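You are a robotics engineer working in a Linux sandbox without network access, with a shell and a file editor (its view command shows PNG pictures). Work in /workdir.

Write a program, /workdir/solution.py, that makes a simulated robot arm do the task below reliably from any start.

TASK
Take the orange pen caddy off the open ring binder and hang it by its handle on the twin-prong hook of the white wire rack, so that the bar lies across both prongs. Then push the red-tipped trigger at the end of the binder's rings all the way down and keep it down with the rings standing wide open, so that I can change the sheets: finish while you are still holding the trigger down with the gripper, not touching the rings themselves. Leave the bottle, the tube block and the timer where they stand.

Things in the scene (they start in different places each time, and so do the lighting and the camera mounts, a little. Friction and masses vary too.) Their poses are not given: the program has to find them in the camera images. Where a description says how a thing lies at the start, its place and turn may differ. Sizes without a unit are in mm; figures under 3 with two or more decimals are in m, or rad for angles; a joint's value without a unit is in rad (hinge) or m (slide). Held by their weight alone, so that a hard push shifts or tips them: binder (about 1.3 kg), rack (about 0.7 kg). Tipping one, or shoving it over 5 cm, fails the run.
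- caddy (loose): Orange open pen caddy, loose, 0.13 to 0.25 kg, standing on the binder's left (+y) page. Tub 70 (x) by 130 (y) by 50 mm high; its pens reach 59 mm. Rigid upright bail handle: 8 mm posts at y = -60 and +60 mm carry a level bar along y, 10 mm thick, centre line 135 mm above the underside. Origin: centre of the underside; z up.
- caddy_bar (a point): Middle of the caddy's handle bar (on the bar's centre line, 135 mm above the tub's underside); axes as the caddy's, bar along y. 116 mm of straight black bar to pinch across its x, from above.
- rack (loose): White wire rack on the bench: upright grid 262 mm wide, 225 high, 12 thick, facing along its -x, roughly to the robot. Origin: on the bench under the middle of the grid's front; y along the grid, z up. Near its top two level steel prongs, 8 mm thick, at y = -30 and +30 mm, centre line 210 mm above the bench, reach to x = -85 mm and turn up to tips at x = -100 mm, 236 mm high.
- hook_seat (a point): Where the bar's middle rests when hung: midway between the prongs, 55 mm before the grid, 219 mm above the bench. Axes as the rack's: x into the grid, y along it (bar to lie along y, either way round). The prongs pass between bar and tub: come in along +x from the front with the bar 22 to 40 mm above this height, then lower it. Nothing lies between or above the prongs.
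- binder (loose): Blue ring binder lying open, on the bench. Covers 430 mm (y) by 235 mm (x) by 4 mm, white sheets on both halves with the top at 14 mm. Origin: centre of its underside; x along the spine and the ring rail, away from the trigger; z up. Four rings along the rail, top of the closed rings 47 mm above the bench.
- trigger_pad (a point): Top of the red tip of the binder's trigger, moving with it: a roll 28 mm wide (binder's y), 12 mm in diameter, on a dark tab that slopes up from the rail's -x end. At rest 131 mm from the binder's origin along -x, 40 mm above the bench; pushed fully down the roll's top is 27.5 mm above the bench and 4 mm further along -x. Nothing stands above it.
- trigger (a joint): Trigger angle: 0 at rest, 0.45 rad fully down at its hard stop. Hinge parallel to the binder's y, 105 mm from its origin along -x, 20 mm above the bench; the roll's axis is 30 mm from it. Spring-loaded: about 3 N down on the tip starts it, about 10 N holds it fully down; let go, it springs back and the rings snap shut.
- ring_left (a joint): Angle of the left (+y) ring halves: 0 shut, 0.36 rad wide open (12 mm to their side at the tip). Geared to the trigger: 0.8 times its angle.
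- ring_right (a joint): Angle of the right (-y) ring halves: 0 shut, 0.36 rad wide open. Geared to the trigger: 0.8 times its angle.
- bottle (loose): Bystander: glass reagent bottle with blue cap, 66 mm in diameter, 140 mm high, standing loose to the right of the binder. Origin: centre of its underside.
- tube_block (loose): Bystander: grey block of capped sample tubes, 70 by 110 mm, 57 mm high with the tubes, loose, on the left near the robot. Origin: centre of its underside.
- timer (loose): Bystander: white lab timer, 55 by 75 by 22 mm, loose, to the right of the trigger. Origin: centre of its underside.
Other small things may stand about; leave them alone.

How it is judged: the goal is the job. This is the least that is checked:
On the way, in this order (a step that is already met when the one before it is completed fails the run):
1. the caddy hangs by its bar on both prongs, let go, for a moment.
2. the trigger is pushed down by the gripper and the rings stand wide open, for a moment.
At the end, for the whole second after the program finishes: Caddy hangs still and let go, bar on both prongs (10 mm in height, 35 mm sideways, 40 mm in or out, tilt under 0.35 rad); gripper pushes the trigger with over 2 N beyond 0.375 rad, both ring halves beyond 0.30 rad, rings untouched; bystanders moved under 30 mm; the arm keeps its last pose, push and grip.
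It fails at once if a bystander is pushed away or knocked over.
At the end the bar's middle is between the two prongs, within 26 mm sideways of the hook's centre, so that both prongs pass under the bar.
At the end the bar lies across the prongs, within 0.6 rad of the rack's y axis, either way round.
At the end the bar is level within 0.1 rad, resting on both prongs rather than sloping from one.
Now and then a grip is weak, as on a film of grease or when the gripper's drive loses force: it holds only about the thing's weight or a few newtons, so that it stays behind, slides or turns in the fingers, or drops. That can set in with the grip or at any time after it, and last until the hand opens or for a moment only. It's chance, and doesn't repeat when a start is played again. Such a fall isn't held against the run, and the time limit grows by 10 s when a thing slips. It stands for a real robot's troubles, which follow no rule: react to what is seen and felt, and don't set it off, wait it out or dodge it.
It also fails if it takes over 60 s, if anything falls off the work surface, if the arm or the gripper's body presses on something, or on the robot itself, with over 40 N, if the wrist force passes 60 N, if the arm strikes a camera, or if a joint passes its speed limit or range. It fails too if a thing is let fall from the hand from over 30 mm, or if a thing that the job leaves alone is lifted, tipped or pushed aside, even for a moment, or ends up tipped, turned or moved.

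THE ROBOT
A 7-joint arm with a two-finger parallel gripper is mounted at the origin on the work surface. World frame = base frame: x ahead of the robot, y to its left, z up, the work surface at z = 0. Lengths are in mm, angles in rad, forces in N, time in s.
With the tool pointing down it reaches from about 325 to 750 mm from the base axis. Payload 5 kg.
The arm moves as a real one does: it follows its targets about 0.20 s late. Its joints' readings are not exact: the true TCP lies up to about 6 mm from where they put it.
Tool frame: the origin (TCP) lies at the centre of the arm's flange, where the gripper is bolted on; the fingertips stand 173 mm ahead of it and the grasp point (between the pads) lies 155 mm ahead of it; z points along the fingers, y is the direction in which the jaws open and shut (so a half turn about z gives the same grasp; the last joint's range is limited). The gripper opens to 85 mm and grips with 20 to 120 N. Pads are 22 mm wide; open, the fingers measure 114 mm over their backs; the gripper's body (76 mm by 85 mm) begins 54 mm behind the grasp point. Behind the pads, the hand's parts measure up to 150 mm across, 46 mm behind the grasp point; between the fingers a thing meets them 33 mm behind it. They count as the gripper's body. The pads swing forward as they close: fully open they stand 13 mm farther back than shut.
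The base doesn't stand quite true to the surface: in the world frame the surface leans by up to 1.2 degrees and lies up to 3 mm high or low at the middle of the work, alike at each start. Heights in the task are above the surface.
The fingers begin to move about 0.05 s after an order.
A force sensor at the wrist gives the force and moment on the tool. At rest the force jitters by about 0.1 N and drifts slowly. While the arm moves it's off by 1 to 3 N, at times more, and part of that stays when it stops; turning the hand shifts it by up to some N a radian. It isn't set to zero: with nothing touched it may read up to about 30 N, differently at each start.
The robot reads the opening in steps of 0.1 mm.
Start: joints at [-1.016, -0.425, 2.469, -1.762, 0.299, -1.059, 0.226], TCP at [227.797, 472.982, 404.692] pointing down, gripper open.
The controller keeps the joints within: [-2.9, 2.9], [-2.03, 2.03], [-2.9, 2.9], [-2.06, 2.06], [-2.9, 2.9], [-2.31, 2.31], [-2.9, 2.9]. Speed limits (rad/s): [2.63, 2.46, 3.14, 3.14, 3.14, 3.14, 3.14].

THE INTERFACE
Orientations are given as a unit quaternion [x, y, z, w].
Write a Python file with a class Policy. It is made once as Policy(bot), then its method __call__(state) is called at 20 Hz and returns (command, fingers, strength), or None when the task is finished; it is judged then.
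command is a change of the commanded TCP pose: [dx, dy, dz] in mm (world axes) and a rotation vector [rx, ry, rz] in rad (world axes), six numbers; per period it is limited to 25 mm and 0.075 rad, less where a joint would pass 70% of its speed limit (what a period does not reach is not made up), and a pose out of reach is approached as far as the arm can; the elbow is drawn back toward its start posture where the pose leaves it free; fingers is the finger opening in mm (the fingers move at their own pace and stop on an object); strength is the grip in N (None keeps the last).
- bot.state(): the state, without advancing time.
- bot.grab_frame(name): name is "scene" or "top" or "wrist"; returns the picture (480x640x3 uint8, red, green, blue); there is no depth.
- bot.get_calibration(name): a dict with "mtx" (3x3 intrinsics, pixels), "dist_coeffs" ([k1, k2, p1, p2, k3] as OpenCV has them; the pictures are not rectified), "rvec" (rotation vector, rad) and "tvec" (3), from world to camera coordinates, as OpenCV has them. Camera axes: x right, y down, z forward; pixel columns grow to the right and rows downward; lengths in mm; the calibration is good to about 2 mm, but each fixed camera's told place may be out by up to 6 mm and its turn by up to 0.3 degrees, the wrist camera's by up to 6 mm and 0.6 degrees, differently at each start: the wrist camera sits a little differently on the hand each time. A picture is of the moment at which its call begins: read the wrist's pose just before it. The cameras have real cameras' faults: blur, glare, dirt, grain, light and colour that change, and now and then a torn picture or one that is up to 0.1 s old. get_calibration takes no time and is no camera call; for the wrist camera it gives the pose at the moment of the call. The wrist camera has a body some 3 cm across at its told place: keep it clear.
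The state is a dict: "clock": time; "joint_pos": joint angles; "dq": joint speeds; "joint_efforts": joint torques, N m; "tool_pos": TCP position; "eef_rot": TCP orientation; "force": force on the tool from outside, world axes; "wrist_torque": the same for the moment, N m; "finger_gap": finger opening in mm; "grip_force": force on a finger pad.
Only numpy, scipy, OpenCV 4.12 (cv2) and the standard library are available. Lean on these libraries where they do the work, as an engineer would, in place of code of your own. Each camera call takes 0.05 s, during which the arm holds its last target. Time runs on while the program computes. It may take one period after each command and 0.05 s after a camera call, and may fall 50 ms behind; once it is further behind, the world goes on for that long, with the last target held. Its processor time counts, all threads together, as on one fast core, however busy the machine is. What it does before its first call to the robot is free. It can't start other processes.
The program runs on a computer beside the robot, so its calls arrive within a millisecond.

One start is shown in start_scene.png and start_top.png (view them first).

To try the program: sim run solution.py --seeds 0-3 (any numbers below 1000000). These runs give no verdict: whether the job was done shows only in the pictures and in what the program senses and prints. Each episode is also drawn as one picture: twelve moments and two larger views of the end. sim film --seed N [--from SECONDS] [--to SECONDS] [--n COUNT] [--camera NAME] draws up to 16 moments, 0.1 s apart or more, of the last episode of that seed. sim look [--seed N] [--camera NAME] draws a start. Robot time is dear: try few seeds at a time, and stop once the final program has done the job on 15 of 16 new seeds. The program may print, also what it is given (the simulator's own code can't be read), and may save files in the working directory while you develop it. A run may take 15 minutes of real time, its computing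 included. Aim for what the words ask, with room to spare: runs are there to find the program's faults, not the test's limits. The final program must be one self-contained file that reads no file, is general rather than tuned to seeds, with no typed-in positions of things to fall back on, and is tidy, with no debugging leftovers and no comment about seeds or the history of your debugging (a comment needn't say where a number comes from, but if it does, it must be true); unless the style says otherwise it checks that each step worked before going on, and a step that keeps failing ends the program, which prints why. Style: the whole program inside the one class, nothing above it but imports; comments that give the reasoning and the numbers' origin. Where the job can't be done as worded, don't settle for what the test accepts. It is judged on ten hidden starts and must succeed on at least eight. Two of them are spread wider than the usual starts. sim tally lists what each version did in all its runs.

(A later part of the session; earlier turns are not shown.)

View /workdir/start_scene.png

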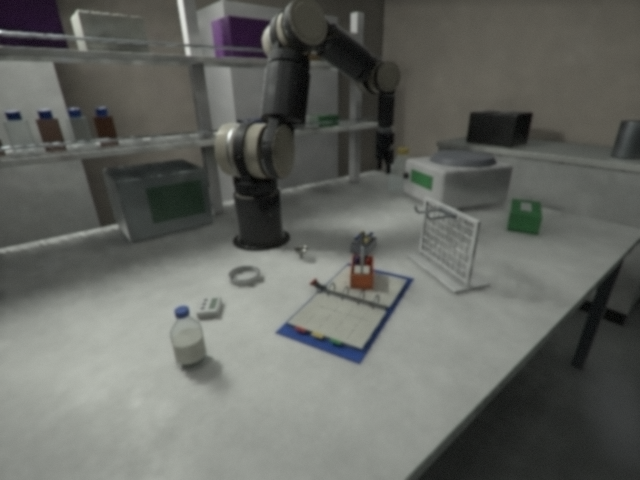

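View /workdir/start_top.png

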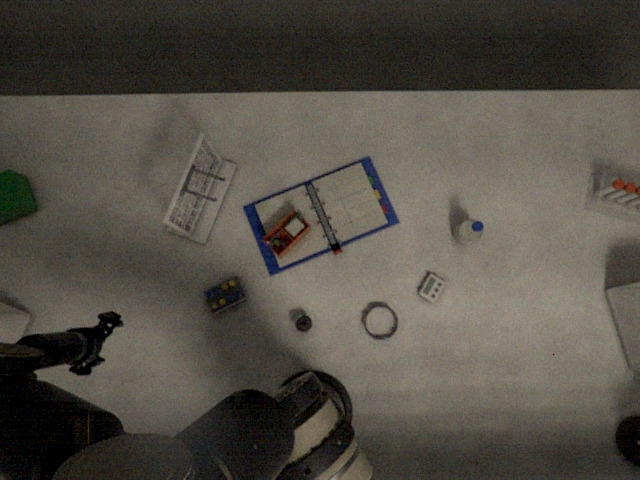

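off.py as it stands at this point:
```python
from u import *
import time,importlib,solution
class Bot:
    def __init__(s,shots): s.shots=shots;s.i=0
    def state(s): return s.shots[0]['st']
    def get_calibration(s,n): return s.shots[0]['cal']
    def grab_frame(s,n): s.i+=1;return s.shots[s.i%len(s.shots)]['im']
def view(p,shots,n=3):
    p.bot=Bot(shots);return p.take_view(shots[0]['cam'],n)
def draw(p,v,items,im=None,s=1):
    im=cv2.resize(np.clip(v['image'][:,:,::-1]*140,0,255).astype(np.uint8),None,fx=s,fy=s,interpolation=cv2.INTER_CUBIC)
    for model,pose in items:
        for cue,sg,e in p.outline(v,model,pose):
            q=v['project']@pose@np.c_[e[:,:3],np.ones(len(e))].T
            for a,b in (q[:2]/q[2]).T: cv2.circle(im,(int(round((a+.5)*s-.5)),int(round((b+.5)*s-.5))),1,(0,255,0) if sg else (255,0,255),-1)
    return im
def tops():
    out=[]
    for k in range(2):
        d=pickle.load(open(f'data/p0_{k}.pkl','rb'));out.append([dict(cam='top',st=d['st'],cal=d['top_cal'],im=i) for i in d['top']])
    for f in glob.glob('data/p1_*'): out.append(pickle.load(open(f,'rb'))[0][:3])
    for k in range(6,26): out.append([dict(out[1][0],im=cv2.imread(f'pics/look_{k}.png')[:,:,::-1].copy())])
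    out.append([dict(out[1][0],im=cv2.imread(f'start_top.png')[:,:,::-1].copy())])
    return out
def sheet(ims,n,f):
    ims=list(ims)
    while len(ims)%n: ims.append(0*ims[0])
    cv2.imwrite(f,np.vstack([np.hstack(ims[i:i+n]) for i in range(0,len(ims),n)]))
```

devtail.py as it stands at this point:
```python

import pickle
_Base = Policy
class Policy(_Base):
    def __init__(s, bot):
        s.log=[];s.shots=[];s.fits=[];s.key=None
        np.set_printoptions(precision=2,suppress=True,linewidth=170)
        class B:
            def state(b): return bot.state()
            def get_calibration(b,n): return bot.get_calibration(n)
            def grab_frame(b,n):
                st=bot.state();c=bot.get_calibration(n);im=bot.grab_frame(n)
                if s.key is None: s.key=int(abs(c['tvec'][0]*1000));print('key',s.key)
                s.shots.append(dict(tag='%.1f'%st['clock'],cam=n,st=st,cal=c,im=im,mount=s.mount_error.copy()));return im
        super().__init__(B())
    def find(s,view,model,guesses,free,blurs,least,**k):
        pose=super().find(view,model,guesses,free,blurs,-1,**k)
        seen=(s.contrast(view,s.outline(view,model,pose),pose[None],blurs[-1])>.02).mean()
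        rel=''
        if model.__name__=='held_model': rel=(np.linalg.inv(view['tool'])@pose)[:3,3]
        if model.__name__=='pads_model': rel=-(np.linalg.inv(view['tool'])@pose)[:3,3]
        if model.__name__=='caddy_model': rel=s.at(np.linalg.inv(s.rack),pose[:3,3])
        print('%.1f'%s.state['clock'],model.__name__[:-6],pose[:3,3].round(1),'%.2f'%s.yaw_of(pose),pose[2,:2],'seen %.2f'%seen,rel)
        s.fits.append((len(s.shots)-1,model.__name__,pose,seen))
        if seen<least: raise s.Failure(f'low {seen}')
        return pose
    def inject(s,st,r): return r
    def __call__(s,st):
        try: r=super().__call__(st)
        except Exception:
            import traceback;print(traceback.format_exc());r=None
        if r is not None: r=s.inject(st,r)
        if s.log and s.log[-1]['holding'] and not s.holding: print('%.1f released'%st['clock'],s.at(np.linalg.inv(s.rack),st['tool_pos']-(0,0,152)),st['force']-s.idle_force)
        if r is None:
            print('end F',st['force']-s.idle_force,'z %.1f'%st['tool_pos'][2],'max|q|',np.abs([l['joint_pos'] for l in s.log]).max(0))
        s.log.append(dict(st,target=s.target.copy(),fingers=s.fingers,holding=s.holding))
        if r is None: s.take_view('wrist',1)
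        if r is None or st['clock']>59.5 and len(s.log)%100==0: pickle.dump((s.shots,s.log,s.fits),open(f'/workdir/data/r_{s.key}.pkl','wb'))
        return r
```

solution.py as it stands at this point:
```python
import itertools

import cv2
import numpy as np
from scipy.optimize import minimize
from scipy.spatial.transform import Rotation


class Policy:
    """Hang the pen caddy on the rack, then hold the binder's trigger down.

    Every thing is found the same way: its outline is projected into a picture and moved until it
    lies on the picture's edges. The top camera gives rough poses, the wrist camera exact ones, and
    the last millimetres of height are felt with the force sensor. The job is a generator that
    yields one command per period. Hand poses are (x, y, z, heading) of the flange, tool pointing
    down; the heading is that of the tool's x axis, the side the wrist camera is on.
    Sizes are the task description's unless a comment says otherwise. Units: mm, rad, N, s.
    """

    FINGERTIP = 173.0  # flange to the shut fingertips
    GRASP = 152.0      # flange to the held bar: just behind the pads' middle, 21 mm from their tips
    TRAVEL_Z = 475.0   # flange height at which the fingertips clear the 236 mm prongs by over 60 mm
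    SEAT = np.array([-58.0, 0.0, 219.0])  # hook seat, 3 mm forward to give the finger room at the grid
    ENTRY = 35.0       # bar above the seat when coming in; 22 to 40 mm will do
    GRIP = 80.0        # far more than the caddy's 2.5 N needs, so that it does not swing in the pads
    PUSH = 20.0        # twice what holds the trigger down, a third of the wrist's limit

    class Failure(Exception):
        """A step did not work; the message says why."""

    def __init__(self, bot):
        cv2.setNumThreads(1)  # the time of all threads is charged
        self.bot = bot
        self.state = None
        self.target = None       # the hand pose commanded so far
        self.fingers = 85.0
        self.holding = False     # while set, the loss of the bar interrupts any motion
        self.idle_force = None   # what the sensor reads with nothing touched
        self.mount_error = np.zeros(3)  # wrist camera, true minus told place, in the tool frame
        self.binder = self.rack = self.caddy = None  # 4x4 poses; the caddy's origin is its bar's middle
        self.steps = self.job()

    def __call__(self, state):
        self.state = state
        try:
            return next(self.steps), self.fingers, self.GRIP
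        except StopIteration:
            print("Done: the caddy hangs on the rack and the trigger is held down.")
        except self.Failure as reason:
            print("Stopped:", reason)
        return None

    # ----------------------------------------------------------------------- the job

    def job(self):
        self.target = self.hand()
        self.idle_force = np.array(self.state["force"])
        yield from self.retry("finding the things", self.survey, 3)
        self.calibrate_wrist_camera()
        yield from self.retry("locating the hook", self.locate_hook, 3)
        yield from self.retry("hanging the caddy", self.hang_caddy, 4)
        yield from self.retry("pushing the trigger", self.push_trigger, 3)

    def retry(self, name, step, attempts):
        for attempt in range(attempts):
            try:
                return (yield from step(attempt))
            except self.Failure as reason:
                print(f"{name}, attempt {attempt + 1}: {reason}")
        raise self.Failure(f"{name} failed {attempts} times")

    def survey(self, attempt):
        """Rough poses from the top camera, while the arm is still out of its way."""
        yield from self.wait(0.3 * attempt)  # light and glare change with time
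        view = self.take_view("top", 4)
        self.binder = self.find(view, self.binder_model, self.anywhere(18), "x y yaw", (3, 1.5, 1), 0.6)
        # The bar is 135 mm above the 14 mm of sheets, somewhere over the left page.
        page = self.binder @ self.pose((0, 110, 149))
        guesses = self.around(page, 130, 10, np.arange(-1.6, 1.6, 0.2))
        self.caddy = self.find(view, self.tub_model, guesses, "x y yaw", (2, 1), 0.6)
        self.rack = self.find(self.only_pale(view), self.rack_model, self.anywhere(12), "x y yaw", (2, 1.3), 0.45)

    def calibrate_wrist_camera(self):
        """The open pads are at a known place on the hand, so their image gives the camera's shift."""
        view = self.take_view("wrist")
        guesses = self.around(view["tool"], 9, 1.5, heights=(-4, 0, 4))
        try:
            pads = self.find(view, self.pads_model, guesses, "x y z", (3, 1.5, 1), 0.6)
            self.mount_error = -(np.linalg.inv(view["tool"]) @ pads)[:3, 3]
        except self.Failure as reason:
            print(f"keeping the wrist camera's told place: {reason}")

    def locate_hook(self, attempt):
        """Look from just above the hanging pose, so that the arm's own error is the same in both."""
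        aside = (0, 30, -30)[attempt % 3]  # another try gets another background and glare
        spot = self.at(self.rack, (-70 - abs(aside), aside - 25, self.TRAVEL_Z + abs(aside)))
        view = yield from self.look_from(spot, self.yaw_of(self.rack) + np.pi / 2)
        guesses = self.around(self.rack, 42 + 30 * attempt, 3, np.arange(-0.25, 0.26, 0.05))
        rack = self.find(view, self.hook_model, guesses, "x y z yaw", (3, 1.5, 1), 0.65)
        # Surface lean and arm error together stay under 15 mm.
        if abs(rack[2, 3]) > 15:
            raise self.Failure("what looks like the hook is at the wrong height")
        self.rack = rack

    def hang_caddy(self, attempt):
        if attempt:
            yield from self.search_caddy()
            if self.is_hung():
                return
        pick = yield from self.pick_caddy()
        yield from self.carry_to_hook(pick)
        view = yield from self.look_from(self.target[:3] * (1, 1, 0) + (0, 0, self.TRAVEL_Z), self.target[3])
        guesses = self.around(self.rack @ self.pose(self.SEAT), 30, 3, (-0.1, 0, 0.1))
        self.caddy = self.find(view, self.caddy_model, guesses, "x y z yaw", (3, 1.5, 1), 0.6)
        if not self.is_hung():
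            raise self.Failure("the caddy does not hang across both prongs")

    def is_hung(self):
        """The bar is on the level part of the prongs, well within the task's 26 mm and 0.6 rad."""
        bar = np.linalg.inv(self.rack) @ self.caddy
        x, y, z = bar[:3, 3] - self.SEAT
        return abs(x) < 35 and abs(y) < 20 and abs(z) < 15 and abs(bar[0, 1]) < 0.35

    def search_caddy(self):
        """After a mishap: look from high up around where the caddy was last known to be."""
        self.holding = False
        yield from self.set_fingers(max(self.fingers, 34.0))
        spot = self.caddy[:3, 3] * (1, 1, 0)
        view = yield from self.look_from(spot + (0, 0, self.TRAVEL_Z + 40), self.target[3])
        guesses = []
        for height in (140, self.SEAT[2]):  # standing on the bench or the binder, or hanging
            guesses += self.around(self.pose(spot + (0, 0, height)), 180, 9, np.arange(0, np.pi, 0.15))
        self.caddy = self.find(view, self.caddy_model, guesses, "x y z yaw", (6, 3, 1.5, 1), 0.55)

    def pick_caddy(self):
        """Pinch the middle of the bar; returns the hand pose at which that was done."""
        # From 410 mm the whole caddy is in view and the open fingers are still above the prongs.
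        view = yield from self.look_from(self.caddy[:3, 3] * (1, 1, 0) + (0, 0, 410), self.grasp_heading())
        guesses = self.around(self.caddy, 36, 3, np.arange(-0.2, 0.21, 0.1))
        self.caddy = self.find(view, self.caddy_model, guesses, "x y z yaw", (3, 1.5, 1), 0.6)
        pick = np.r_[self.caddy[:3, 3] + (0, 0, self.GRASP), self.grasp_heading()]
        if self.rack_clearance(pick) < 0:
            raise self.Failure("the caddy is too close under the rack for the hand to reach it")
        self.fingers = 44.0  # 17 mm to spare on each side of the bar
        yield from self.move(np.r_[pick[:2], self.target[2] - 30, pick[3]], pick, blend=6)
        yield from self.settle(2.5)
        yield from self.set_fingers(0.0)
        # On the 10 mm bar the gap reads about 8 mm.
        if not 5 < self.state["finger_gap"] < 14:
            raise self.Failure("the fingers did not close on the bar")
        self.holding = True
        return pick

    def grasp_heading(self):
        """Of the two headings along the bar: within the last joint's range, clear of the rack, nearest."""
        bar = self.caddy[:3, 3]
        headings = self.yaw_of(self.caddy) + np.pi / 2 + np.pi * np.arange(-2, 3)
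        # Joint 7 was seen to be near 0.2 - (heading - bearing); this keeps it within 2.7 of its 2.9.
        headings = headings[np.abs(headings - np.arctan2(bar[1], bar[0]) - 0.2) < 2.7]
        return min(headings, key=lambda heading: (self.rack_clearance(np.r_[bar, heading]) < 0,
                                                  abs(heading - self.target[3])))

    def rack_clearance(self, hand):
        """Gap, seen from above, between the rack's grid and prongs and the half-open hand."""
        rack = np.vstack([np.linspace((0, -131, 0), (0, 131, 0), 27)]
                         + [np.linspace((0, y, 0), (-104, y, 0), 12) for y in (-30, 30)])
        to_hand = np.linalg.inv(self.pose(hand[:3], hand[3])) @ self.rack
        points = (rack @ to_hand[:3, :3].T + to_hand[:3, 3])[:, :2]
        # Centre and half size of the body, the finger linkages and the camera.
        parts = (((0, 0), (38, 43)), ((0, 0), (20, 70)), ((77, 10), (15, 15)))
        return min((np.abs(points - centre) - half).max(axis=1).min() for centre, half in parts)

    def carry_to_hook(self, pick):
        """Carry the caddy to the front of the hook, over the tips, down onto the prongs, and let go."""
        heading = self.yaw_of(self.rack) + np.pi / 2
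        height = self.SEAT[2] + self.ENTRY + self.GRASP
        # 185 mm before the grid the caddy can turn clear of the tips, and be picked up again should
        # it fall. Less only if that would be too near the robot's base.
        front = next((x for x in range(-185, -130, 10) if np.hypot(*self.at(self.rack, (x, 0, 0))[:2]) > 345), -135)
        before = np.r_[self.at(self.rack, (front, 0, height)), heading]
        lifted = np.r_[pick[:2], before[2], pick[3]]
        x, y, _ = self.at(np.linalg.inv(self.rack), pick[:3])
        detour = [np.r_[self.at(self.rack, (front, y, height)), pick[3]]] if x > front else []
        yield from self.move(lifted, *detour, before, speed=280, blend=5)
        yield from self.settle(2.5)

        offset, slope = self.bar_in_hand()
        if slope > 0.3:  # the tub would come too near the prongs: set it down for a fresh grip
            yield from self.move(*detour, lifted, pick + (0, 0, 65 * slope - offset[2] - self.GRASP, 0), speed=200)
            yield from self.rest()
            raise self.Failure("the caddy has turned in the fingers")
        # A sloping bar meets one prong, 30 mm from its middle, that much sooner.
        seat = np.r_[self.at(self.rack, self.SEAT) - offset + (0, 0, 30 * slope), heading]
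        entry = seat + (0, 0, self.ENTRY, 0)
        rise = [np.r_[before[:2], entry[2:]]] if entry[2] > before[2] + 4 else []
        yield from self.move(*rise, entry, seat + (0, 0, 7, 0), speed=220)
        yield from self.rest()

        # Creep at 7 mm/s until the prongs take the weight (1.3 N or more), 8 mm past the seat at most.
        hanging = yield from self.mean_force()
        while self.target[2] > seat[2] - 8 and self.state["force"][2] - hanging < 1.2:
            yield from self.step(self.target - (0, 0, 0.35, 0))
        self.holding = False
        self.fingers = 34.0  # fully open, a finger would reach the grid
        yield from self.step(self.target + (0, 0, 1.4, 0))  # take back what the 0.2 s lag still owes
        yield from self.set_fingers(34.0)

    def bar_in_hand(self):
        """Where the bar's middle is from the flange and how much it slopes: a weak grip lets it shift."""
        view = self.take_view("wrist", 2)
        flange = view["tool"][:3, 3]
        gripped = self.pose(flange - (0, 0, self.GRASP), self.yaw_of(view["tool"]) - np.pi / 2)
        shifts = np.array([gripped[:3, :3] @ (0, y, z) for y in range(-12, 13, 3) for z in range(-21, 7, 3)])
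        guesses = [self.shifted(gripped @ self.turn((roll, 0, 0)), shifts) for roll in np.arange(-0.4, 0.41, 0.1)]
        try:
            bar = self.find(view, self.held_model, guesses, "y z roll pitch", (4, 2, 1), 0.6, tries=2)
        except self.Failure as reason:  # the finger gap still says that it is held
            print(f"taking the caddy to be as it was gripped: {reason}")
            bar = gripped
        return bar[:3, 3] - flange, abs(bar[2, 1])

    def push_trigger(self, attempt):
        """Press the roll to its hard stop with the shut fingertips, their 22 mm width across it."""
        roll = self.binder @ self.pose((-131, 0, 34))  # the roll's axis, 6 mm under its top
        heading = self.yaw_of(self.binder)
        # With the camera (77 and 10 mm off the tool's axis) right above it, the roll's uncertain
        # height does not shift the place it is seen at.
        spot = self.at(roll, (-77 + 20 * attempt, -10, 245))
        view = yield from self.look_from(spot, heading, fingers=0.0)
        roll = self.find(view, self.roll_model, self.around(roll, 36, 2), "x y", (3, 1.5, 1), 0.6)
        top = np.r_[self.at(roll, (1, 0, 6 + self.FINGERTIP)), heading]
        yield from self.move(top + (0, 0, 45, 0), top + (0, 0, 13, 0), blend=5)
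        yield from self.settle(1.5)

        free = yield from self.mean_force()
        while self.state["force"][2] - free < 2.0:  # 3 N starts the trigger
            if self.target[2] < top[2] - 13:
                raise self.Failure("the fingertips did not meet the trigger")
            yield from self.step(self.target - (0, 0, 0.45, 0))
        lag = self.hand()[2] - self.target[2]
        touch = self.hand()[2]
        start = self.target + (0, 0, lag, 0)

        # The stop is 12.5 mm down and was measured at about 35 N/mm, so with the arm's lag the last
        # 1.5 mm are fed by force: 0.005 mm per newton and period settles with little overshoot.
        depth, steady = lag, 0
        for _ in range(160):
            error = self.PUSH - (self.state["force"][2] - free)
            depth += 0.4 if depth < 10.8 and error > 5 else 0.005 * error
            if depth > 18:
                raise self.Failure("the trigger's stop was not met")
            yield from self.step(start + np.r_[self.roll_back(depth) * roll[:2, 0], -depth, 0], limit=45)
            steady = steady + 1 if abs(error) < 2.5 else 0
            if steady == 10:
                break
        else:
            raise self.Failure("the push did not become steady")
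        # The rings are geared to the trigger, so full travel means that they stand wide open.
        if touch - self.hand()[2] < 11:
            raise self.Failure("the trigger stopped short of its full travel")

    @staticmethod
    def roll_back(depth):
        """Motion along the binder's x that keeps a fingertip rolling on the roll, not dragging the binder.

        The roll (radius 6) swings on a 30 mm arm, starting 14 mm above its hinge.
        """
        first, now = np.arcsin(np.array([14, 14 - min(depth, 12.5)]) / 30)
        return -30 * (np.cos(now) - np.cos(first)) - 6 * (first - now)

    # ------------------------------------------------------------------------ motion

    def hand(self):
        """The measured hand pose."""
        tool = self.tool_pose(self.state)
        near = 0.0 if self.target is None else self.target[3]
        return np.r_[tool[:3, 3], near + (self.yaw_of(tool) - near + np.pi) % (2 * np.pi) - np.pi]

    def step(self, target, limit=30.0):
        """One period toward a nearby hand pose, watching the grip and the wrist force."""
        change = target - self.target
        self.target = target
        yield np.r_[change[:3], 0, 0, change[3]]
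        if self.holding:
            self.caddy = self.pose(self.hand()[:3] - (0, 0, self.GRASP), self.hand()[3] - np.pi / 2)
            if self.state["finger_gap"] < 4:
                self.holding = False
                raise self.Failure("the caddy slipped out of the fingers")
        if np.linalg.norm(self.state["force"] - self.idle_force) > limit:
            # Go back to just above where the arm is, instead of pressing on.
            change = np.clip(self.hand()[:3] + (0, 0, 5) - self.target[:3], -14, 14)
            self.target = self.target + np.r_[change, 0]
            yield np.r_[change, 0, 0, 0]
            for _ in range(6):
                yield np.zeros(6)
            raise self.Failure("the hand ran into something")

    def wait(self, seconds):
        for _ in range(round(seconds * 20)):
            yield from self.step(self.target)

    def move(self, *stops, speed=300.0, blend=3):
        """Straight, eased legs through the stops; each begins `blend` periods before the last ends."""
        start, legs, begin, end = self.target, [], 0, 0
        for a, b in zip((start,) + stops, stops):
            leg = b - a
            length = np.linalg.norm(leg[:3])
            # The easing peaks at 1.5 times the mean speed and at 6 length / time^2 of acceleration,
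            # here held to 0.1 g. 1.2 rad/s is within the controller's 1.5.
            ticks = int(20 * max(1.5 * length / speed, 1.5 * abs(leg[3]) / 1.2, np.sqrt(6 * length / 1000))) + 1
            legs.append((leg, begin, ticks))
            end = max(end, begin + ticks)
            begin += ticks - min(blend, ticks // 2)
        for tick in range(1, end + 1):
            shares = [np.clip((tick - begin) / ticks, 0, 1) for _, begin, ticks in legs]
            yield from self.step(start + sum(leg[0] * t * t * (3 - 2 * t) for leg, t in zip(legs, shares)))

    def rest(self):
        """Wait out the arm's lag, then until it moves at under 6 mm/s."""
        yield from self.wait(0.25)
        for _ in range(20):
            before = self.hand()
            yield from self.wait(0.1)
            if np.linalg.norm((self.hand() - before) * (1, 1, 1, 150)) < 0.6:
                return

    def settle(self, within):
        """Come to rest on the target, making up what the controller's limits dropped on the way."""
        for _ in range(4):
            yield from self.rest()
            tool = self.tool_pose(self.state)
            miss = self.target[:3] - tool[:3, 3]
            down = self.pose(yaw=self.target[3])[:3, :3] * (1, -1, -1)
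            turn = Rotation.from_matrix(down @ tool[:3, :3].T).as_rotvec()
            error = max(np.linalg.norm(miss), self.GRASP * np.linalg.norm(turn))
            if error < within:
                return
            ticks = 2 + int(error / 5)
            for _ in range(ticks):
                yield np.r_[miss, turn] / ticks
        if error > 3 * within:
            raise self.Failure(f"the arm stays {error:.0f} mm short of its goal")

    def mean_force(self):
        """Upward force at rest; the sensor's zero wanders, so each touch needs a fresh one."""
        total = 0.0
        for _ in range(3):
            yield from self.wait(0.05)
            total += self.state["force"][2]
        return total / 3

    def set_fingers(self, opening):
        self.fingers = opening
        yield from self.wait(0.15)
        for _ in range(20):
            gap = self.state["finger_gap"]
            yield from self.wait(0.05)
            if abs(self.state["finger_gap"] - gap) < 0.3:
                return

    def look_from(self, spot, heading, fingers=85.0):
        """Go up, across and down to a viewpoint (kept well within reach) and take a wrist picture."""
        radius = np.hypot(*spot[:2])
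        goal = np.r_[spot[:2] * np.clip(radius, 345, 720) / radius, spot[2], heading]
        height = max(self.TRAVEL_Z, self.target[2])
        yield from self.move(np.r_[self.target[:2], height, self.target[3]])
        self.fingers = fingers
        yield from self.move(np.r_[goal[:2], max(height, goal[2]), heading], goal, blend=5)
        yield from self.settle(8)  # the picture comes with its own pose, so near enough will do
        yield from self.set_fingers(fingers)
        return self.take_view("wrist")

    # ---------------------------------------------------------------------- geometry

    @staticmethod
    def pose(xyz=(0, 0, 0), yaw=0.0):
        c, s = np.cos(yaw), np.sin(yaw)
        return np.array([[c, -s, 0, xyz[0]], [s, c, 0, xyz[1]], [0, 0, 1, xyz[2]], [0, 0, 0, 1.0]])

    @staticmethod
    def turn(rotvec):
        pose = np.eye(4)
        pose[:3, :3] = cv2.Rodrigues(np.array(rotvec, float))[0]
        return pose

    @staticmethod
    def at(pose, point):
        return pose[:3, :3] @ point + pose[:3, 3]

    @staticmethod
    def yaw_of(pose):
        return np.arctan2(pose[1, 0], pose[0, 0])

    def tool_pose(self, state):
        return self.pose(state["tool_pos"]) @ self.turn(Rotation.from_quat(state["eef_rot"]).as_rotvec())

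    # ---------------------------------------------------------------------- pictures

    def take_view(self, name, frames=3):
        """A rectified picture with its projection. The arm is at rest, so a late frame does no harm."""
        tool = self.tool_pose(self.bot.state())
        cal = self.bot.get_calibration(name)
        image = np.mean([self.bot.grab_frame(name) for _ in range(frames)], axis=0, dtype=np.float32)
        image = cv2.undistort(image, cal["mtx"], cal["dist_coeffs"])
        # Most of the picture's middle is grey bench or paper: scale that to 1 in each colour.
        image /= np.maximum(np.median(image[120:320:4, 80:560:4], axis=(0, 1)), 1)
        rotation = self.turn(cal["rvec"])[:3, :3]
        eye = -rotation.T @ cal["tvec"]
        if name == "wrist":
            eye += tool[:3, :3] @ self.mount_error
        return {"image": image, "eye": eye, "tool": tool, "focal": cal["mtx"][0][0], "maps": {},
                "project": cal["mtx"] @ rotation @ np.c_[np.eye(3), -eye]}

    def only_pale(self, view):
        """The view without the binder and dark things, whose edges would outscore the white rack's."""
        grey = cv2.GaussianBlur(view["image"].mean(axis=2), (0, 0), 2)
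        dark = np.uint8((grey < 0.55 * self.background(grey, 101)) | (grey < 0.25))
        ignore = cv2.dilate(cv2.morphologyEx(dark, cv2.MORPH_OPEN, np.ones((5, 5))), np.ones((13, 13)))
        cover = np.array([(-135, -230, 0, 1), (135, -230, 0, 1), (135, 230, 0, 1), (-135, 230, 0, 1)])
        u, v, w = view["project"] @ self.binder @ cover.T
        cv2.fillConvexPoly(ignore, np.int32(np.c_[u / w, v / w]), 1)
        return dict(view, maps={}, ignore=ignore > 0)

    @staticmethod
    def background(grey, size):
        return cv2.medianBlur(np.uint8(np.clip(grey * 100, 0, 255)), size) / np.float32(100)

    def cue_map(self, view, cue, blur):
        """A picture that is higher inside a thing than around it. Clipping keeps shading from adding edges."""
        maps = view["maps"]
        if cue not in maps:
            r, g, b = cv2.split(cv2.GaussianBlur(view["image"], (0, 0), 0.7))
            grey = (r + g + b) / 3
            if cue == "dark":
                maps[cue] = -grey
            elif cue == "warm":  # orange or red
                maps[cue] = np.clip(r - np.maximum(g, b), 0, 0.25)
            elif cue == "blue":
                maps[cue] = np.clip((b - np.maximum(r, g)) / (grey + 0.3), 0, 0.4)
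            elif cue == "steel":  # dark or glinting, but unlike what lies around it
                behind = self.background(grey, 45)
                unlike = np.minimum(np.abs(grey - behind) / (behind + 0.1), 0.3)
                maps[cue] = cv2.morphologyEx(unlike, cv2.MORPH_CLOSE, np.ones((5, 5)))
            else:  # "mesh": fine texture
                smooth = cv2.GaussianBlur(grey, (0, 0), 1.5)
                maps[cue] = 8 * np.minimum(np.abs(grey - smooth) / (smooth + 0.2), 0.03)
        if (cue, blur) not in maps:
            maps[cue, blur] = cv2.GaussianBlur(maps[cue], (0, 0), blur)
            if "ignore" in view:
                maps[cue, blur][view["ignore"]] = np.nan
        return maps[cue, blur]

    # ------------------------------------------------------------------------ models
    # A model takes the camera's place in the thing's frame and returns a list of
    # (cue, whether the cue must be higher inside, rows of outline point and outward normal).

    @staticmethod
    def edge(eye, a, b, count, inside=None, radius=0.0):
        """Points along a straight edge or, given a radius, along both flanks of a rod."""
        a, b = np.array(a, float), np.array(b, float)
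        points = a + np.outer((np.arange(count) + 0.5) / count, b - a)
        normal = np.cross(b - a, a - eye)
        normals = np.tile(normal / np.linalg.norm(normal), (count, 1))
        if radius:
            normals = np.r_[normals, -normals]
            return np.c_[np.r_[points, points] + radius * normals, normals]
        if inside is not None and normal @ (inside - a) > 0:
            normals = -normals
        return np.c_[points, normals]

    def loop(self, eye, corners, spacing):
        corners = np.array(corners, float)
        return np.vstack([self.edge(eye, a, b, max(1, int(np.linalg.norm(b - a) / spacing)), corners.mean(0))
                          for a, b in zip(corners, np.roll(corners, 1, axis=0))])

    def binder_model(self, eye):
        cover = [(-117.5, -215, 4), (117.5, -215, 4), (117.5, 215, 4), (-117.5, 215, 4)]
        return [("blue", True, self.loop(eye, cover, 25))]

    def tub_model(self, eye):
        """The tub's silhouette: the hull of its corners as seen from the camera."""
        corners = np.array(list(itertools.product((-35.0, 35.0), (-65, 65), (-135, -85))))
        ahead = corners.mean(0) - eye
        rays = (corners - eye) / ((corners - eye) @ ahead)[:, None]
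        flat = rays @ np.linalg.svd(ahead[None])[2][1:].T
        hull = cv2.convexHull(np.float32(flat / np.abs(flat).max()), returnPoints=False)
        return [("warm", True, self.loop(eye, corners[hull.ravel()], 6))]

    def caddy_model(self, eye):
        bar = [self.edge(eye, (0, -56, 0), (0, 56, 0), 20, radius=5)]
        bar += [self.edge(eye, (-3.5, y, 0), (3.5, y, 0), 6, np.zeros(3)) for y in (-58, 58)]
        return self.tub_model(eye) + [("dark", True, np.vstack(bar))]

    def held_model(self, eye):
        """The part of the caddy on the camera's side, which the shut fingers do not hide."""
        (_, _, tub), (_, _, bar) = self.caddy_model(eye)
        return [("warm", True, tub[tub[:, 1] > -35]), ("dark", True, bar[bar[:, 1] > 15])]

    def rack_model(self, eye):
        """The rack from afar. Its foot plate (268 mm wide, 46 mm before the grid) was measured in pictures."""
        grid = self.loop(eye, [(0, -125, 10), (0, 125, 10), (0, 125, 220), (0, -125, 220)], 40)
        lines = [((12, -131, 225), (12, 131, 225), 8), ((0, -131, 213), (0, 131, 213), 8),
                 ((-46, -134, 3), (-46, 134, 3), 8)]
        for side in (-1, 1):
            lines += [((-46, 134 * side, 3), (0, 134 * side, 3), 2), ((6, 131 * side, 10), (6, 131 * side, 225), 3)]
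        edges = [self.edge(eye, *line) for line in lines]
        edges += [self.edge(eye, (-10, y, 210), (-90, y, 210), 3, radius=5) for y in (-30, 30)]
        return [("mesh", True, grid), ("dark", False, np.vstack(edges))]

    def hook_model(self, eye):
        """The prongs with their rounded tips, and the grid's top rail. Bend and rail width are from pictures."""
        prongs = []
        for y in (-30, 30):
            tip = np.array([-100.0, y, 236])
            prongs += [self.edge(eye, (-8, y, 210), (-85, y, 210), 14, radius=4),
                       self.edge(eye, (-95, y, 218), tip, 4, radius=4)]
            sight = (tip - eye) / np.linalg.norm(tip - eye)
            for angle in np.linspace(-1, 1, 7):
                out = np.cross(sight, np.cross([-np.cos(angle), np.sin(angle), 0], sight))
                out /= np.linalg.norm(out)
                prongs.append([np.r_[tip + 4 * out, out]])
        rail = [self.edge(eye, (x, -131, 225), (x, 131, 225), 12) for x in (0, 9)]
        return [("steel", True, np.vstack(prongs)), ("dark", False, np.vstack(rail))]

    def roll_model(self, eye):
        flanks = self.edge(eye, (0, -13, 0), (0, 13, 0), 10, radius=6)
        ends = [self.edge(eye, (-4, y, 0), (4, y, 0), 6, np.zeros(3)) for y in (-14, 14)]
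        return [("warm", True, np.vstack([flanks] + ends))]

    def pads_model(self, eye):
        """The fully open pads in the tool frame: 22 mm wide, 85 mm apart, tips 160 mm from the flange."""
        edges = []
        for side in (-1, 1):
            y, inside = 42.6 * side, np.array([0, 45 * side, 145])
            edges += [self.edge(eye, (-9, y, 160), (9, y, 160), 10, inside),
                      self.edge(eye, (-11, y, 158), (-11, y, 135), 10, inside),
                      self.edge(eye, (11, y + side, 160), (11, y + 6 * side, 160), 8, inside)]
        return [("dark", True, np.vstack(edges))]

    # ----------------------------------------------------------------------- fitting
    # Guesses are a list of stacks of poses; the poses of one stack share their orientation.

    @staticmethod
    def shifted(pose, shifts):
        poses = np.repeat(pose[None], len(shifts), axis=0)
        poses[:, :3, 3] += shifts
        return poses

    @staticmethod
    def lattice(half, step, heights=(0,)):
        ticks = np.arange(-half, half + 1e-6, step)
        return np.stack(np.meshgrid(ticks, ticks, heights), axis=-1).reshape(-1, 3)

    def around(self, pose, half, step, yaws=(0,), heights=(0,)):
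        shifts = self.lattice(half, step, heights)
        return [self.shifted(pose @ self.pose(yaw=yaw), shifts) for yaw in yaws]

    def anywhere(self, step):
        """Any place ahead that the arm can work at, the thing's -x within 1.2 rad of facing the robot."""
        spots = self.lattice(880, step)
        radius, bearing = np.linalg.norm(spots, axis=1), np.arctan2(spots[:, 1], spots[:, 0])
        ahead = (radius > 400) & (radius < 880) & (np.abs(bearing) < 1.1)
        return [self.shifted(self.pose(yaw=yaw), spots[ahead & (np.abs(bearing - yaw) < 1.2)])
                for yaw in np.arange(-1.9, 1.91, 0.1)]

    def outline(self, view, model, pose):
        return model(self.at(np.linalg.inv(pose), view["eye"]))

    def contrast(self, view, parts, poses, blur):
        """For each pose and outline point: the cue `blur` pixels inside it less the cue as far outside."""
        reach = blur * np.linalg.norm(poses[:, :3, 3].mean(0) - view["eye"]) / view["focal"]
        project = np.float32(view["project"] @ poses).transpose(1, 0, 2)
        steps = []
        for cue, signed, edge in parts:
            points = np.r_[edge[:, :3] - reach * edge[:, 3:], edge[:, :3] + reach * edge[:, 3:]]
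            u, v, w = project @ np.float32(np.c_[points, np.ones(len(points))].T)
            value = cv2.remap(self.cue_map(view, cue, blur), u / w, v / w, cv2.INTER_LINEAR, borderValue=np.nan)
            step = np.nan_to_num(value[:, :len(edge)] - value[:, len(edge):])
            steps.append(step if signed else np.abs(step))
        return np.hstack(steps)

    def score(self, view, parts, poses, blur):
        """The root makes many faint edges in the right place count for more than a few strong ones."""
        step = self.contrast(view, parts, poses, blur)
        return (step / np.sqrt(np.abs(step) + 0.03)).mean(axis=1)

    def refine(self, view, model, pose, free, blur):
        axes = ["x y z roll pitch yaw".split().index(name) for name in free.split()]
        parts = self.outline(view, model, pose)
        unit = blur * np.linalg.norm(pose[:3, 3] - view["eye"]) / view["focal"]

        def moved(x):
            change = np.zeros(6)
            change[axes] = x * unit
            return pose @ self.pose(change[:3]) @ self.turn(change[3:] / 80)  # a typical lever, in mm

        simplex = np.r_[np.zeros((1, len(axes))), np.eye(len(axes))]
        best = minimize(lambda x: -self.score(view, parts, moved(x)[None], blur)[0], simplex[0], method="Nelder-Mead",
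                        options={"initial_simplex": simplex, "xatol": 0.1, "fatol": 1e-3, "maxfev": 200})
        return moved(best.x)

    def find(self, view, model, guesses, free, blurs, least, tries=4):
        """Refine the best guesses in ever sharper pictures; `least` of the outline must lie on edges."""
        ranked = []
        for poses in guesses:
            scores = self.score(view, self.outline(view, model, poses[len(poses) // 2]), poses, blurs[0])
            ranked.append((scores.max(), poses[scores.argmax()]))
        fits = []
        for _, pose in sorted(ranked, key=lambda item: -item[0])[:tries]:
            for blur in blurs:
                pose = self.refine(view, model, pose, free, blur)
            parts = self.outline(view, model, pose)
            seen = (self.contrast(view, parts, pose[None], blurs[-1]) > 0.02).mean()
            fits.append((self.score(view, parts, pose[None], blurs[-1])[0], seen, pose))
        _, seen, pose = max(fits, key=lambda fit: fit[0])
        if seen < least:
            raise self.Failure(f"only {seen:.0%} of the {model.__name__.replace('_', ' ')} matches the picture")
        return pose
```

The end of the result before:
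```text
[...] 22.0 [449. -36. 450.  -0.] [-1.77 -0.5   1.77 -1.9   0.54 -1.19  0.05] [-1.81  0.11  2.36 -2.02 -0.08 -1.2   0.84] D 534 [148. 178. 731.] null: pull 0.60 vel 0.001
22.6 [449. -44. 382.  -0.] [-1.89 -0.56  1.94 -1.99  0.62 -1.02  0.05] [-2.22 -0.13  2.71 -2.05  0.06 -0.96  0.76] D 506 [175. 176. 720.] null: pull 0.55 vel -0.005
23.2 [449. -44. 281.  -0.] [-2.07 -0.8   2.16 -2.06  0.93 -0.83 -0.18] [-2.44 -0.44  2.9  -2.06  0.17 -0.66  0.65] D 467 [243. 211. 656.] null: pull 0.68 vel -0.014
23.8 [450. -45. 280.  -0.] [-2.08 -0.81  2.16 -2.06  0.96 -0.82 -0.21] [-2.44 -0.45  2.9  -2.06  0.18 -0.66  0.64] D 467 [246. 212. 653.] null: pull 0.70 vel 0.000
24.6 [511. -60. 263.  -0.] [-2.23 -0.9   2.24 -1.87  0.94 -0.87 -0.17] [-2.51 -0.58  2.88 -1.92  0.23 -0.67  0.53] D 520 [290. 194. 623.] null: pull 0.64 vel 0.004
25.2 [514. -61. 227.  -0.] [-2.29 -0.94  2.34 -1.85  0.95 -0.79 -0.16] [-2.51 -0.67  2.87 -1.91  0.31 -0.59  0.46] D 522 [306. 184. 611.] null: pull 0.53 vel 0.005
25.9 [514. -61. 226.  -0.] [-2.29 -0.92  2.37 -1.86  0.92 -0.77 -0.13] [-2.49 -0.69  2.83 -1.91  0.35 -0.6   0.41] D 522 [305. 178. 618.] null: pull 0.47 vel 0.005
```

```bash
cd /workdir; python3 - <<'E'
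s=open('solution.py').read()
def rep(a,b):
    global s
    assert s.count(a)==1,(s.count(a),a); s=s.replace(a,b)
def span(a,b,new):
    global s
    i=s.index(a);j=s.index(b,i);s=s[:i]+new+s[j:]
rep('''yields one command per period. Hand poses are (x, y, z, heading) of the flange, tool pointing
    down; the heading is that of the tool's x axis, the side the wrist camera is on.''','''yields one command per period. Hand poses are (x, y, z, heading) of the grasp point; the heading
    is that of the tool's x axis, the side the wrist camera is on.''')
rep("GRASP = 152.0      # flange to the held bar: just behind the pads' middle, 21 mm from their tips","GRASP = 152.0      # flange to the grasp point: just behind the pads' middle, 21 mm from their tips")
rep("TRAVEL_Z = 475.0   # flange height at which the fingertips clear the 236 mm prongs by over 60 mm","TRAVEL_Z = 320.0   # hand height at which the fingertips clear the 236 mm prongs by about 60 mm")
rep('''        self.idle_force = None ''','''        self.held_lean = 0.0     # the tool's lean when it gripped the bar
        self.idle_force = None ''')
span("    def hang_caddy","    def is_hung",'''    def hang_caddy(self, attempt):
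        if self.holding:
            raise self.Failure("the caddy is still in the hand and could not be set down")
        if attempt:
            yield from self.search_caddy()
            if self.is_hung():
                return
        pick = yield from self.pick_caddy()
        route = self.route_to_hook(pick)
        try:
            yield from self.carry_to_hook(route)
        except self.Failure:
            if self.holding:  # go back the same way and set it down for a fresh grip
                yield from self.move(np.r_[self.target[:2], route[-1][2], self.target[3]], *route[::-1])
                yield from self.set_down(pick + (0, 0, 20, 0), 25)
            raise
        view = yield from self.look_from(np.r_[self.target[:2], self.TRAVEL_Z], self.target[3])
        guesses = self.around(self.rack @ self.pose(self.SEAT), 30, 3, (-0.1, 0, 0.1))
        self.caddy = self.find(view, self.caddy_model, guesses, "x y z yaw", (3, 1.5, 1), 0.6)
        if not self.is_hung():
            raise self.Failure("the caddy does not hang across both prongs")

''')
rep('''        self.holding = False
        yield from self.set_fingers(max(self.fingers, 34.0))''','''        yield from self.set_fingers(max(self.fingers, 34.0))''')
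rep("# From 410 mm the whole","# From 260 mm the whole");rep("+ (0, 0, 410)","+ (0, 0, 260)")
rep("pick = np.r_[self.caddy[:3, 3] + (0, 0, self.GRASP), self.grasp_heading()]","pick = np.r_[self.caddy[:3, 3], self.grasp_heading()]")
rep('''        self.holding = True
''','''        self.held_lean = self.lean(pick)
        self.holding = True
''')
span("    def rack_clearance","    @staticmethod\n    def roll_back",'''    def rack_clearance(self, hand):
        """Least gap between the rack and the half-open hand on its way down to this pose."""
        rack = [np.linspace((0, -131, z), (0, 131, z), 27) for z in range(125, 226, 25)]
        rack += [np.linspace((0, y, 210), (-90, y, 210), 10) for y in (-30, 30)]
        rack = np.vstack(rack + [(-100, -30, 236), (-100, 30, 236)])
        # Centre and half size, in the tool frame, of the body, the linkages, the fingers and the camera.
        parts = (((0, 0, 0), (38, 43, 101)), ((0, 0, 85), (20, 66, 24)), ((0, 0, 140), (14, 37, 33)),
                 ((77, -10, 0), (15, 15, 46)))
        gaps = []
        for above in range(0, 101, 20):
            to_tool = np.linalg.inv(self.tool_for(hand + (0, 0, above, 0))) @ self.rack
            points = rack @ to_tool[:3, :3].T + to_tool[:3, 3]
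            gaps += [(np.abs(points - centre) - half).max(axis=1).min() for centre, half in parts]
        return min(gaps) - 4  # the prongs' radius

    def route_to_hook(self, pick):
        """Straight up (the tub then clears the 57 mm tube block), round the tips, to before the hook."""
        height = self.SEAT[2] + self.ENTRY
        # 185 mm before the grid the caddy can turn clear of the tips, and be picked up again should
        # it fall. Less only where that is so near the robot that the tool would have to lean far.
        front = next((x for x in range(-185, -145, 10) if self.lean(self.at(self.rack, (x, 0, height))) < 0.15), -145)
        before = np.r_[self.at(self.rack, (front, 0, height)), self.yaw_of(self.rack) + np.pi / 2]
        x, y, _ = self.at(np.linalg.inv(self.rack), pick[:3])
        detour = [np.r_[self.at(self.rack, (front, y, height)), pick[3]]] if x > front + 10 else []
        return [np.r_[pick[:2], before[2], pick[3]], *detour, before]

    def carry_to_hook(self, route):
        """Carry the caddy to the front of the hook, in over the tips, and leave it on the prongs."""
        yield from self.move(*route, speed=280, blend=5)
        yield from self.settle(3)
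        offset, slope = self.bar_in_hand()
        if slope > 0.3:  # the tub's high end would come too near the prongs
            raise self.Failure("the caddy has turned in the fingers")
        # A sloping bar meets one prong, 30 mm from its middle, that much sooner.
        before = route[-1]
        seat = np.r_[self.at(self.rack, self.SEAT) - offset + (0, 0, 30 * slope), before[3]]
        entry = seat + (0, 0, self.ENTRY, 0)
        rise = [np.r_[before[:2], entry[2:]]] if entry[2] > before[2] + 5 else []
        yield from self.set_down(seat + (0, 0, 8, 0), 16, *rise, entry)

    def set_down(self, above, depth, *via):
        """From `above`, creep down at 7 mm/s until something takes the weight (1.3 N or more); let go."""
        yield from self.move(*via, above, speed=220)
        yield from self.rest()
        hanging = yield from self.mean_force()
        while self.target[2] > above[2] - depth and self.state["force"][2] - hanging < 1.2:
            yield from self.step(self.target - (0, 0, 0.35, 0))
        self.holding = False
        self.fingers = 34.0  # fully open, a finger would reach the rack's grid
        yield from self.step(self.target + (0, 0, 1.4, 0))  # take back what the 0.2 s lag still owes
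        yield from self.set_fingers(self.fingers)

    def bar_in_hand(self):
        """Where the bar's middle is from the grasp point, and its slope: a weak grip lets it shift."""
        view = self.take_view("wrist", 2)
        gripped = view["tool"] @ self.pose((0, 0, self.GRASP), np.pi / 2) @ self.turn((np.pi, 0, 0))
        shifts = np.array([gripped[:3, :3] @ (0, y, z) for y in range(-12, 13, 3) for z in range(-21, 7, 3)])
        guesses = [self.shifted(gripped @ self.turn((roll, 0, 0)) @ self.turn((0, pitch, 0)), shifts)
                   for roll in np.arange(-0.4, 0.41, 0.1) for pitch in (-0.15, 0, 0.15)]
        try:
            bar = self.find(view, self.held_model, guesses, "y z roll pitch", (4, 2, 1), 0.6, tries=2)
        except self.Failure as reason:  # the finger gap still says that it is held
            print(f"taking the caddy to be as it was gripped: {reason}")
            bar = gripped
        return bar[:3, 3] - gripped[:3, 3], abs(bar[2, 1])

    def push_trigger(self, attempt):
        """Press the roll to its hard stop with the shut fingertips, their 22 mm width across it."""
        roll = self.binder @ self.pose((-131, 0, 34))  # the roll's axis, 6 mm under its top
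        heading = self.yaw_of(self.binder)
        # Stand back a little, so that the fingers do not hide the roll.
        spot = self.at(roll, (-25, (0, 20, -20)[attempt % 3], 100))
        view = yield from self.look_from(spot, heading, fingers=0.0)
        roll = self.find(view, self.roll_model, self.around(roll, 36, 2), "x y", (3, 1.5, 1), 0.6)
        axis = self.at(roll, (1, 0, 0))  # the roll will roll 2.7 mm along the fingertips
        pointing = self.tool_for(np.r_[axis + (0, 0, 27), heading])[:3, 2]
        top = np.r_[axis - pointing * (6 + self.FINGERTIP - self.GRASP), heading]
        # The roll's height is uncertain, but it lies on the line of sight: come down along that line.
        sight = view["eye"] - axis
        up = np.r_[sight / sight[2], 0]
        yield from self.move(top + 40 * up, top + 13 * up, blend=5)
        yield from self.settle(1.5)

        free = yield from self.mean_force()
        while self.state["force"][2] - free < 2.0:  # 3 N starts the trigger
            if self.target[2] < top[2] - 13:
                raise self.Failure("the fingertips did not meet the trigger")
            yield from self.step(self.target - 0.45 * up)
        touch = self.hand()[2]
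        depth = touch - self.target[2]
        start = self.target - np.r_[self.roll_back(depth) * roll[:2, 0], -depth, 0]

        # The stop is 12.5 mm down and was measured at about 35 N/mm, so with the arm's lag the last
        # 1.5 mm are fed by force: 0.005 mm per newton and period settles with little overshoot.
        steady = 0
        for _ in range(160):
            error = self.PUSH - (self.state["force"][2] - free)
            depth += 0.4 if depth < 10.8 and error > 5 else 0.005 * error
            if depth > 18:
                raise self.Failure("the trigger's stop was not met")
            yield from self.step(start + np.r_[self.roll_back(depth) * roll[:2, 0], -depth, 0], limit=45)
            steady = steady + 1 if abs(error) < 2.5 else 0
            if steady == 10:
                break
        else:
            raise self.Failure("the push did not become steady")
        # The rings are geared to the trigger, so full travel means that they stand wide open.
        if touch - self.hand()[2] < 11:
            raise self.Failure("the trigger stopped short of its full travel")

''')
span("    def hand(self)","    def wait(",'''    def lean(self, point):
        """Tilt of the tool toward the robot (negative: away) that keeps the elbow off its limits.

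        From a fit to logged joint angles, the shoulder is 363 mm above the base and the wrist 200 mm
        behind the flange. Nearer than about 490 mm to each other the elbow is at its stop and swings
        down toward the bench; at 810 mm the arm is straight. In between the tool points straight down.
        """
        out, up, length = np.hypot(*point[:2]), point[2] - 363, 200 + self.GRASP
        reach = np.hypot(out, up)
        sine = (np.array([512, 775]) ** 2 - reach ** 2 - length ** 2) / (2 * length * reach)
        least, most = np.arcsin(np.clip(sine, -1, 1)) - np.arctan2(up, out)
        # While the bar is held, keeping the lean it was gripped with keeps the caddy upright.
        return np.clip(np.clip(self.held_lean, least, most), -0.35, 0.35)

    def tool_for(self, hand):
        """The flange's 4x4 pose for a hand pose."""
        axis = np.array([-hand[1], hand[0], 0]) / np.hypot(*hand[:2])
        down = self.pose(yaw=hand[3]) @ self.turn((np.pi, 0, 0))
        return self.pose(hand[:3]) @ self.turn(self.lean(hand) * axis) @ down @ self.pose((0, 0, -self.GRASP))

    def hand(self):
        """The measured hand pose."""
        tool = self.tool_pose(self.state)
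        near = 0.0 if self.target is None else self.target[3]
        return np.r_[self.at(tool, (0, 0, self.GRASP)), near + (self.yaw_of(tool) - near + np.pi) % (2 * np.pi) - np.pi]

    @staticmethod
    def difference(new, old):
        """The command that takes one flange pose to another."""
        return np.r_[new[:3, 3] - old[:3, 3], Rotation.from_matrix(new[:3, :3] @ old[:3, :3].T).as_rotvec()]

    def command(self, target):
        old = self.tool_for(self.target)
        self.target = target
        if not self.holding and self.state["finger_gap"] > 60:
            self.held_lean = max(0.0, self.held_lean - 0.02)
        return self.difference(self.tool_for(target), old)

    def step(self, target, limit=30.0):
        """One period toward a nearby hand pose, watching the grip and the wrist force."""
        yield self.command(target)
        if self.holding:
            self.caddy = self.pose(self.hand()[:3], self.hand()[3] - np.pi / 2)
            if self.state["finger_gap"] < 4:
                self.holding = False
                raise self.Failure("the caddy slipped out of the fingers")
        if np.linalg.norm(self.state["force"] - self.idle_force) > limit:
            # Go back to just above where the arm is, instead of pressing on.
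            for _ in range(6):
                yield self.command(self.target + np.r_[np.clip(self.hand()[:3] - self.target[:3], -14, 14), 0] / 2
                                   + (0, 0, 1.5, 0))
            raise self.Failure("the hand ran into something")

''')
span("            tool = self.tool_pose(self.state)\n            miss","        if error > 3",'''            miss = self.difference(self.tool_for(self.target), self.tool_pose(self.state))
            error = max(np.linalg.norm(miss[:3]), self.GRASP * np.linalg.norm(miss[3:]))
            if error < within:
                return
            ticks = 2 + int(error / 5)
            for _ in range(ticks):
                yield miss / ticks
''')
rep("np.clip(radius, 345, 720)","np.clip(radius, 360, 760)")
rep("maps[cue] = cv2.morphologyEx(unlike, cv2.MORPH_CLOSE, np.ones((5, 5)))","""# The prongs run across the picture; closing fills a highlight as bright as the bench.
                maps[cue] = cv2.morphologyEx(unlike, cv2.MORPH_CLOSE, np.ones((11, 3)))""")
rep('''        return [("steel", True, np.vstack(prongs)), ("dark", False, np.vstack(rail))]''','''        prongs = np.vstack(prongs)
        return [("steel", True, prongs), ("dark", False, np.vstack([prongs] + rail))]''')
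rep('''x in (0, 9)]''','''x in (0, 9)]''')
open('solution.py','w').write(s)
d=open('devtail.py').read().replace("st['tool_pos']-(0,0,152)","s.hand()[:3]");open('devtail.py','w').write(d)
E
cat > hooktest.py <<'E'
from off import *
class P(solution.Policy):
    def seen(s,view,model,pose): return (s.contrast(view,s.outline(view,model,pose),pose[None],1)>.02).mean()
p=P(None);rng=np.random.default_rng(0);ims=[]
for f in sorted(glob.glob('data/r_*')):
    sh,log,fits=pickle.load(open(f,'rb'));j=[x for x in fits if x[1]=='hook_model'][0][0];p.mount_error=sh[j]['mount'];r=[x for x in fits if x[1]=='rack_model'][0][2]
    res=[]
    for t in range(7):
        v=view(p,sh[j-2:j+1]);g=r
        if t:
            g=r@p.pose(np.r_[rng.uniform(-12,12,2),0],rng.uniform(-.08,.08));v['image']+=rng.normal(0,.05,v['image'].shape).astype('f4')
            yy,xx=np.mgrid[:480,:640];a=np.float32(.75*np.exp(-((xx-rng.uniform(250,480))**2+(yy-rng.uniform(130,280))**2)/2/45**2))[...,None];v['image']=v['image']*(1-a)+a*np.float32(rng.uniform(.5,1.4))
        t0=time.time();q=p.find(v,p.hook_model,p.around(g,42,3,np.arange(-.25,.26,.05)),'x y z yaw',(3,1.5,1),0);dt=time.time()-t0
        if not t: ims.append(draw(p,v,[(p.hook_model,q)])[60:360,200:560])
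        res.append(np.r_[p.at(q,p.SEAT),p.yaw_of(q),p.seen(v,p.hook_model,q)])
    res=np.array(res);print(f,res[0],np.abs(res[1:,:4]-res[0,:4]).max(0),'%.2f %.2f'%(res[:,4].min(),dt))
sheet(ims,5,'v.png')
E
OMP_NUM_THREADS=1 python3 hooktest.py
```

View /workdir/v.png

```text
data/r_26450.pkl [479.54 369.95 217.35   1.04   0.91] [1.47 0.36 2.61 0.  ] 0.90 0.31
data/r_40139.pkl [431.1  249.86 217.11   0.94   0.9 ] [0.09 0.12 0.27 0.  ] 0.89 0.36
data/r_42421.pkl [480.32 289.73 218.26   0.88   0.95] [0.13 0.15 0.58 0.  ] 0.93 0.35
data/r_48286.pkl [438.42 412.42 215.09   0.79   0.94] [0.15 0.11 0.34 0.  ] 0.92 0.36
data/r_60066.pkl [534.   383.7  217.71   1.18   0.94] [0.07 0.26 0.35 0.  ] 0.92 0.35
data/r_73167.pkl [433.46 237.06 217.86   0.9    0.9 ] [0.41 0.44 0.56 0.01] 0.89 0.21
```

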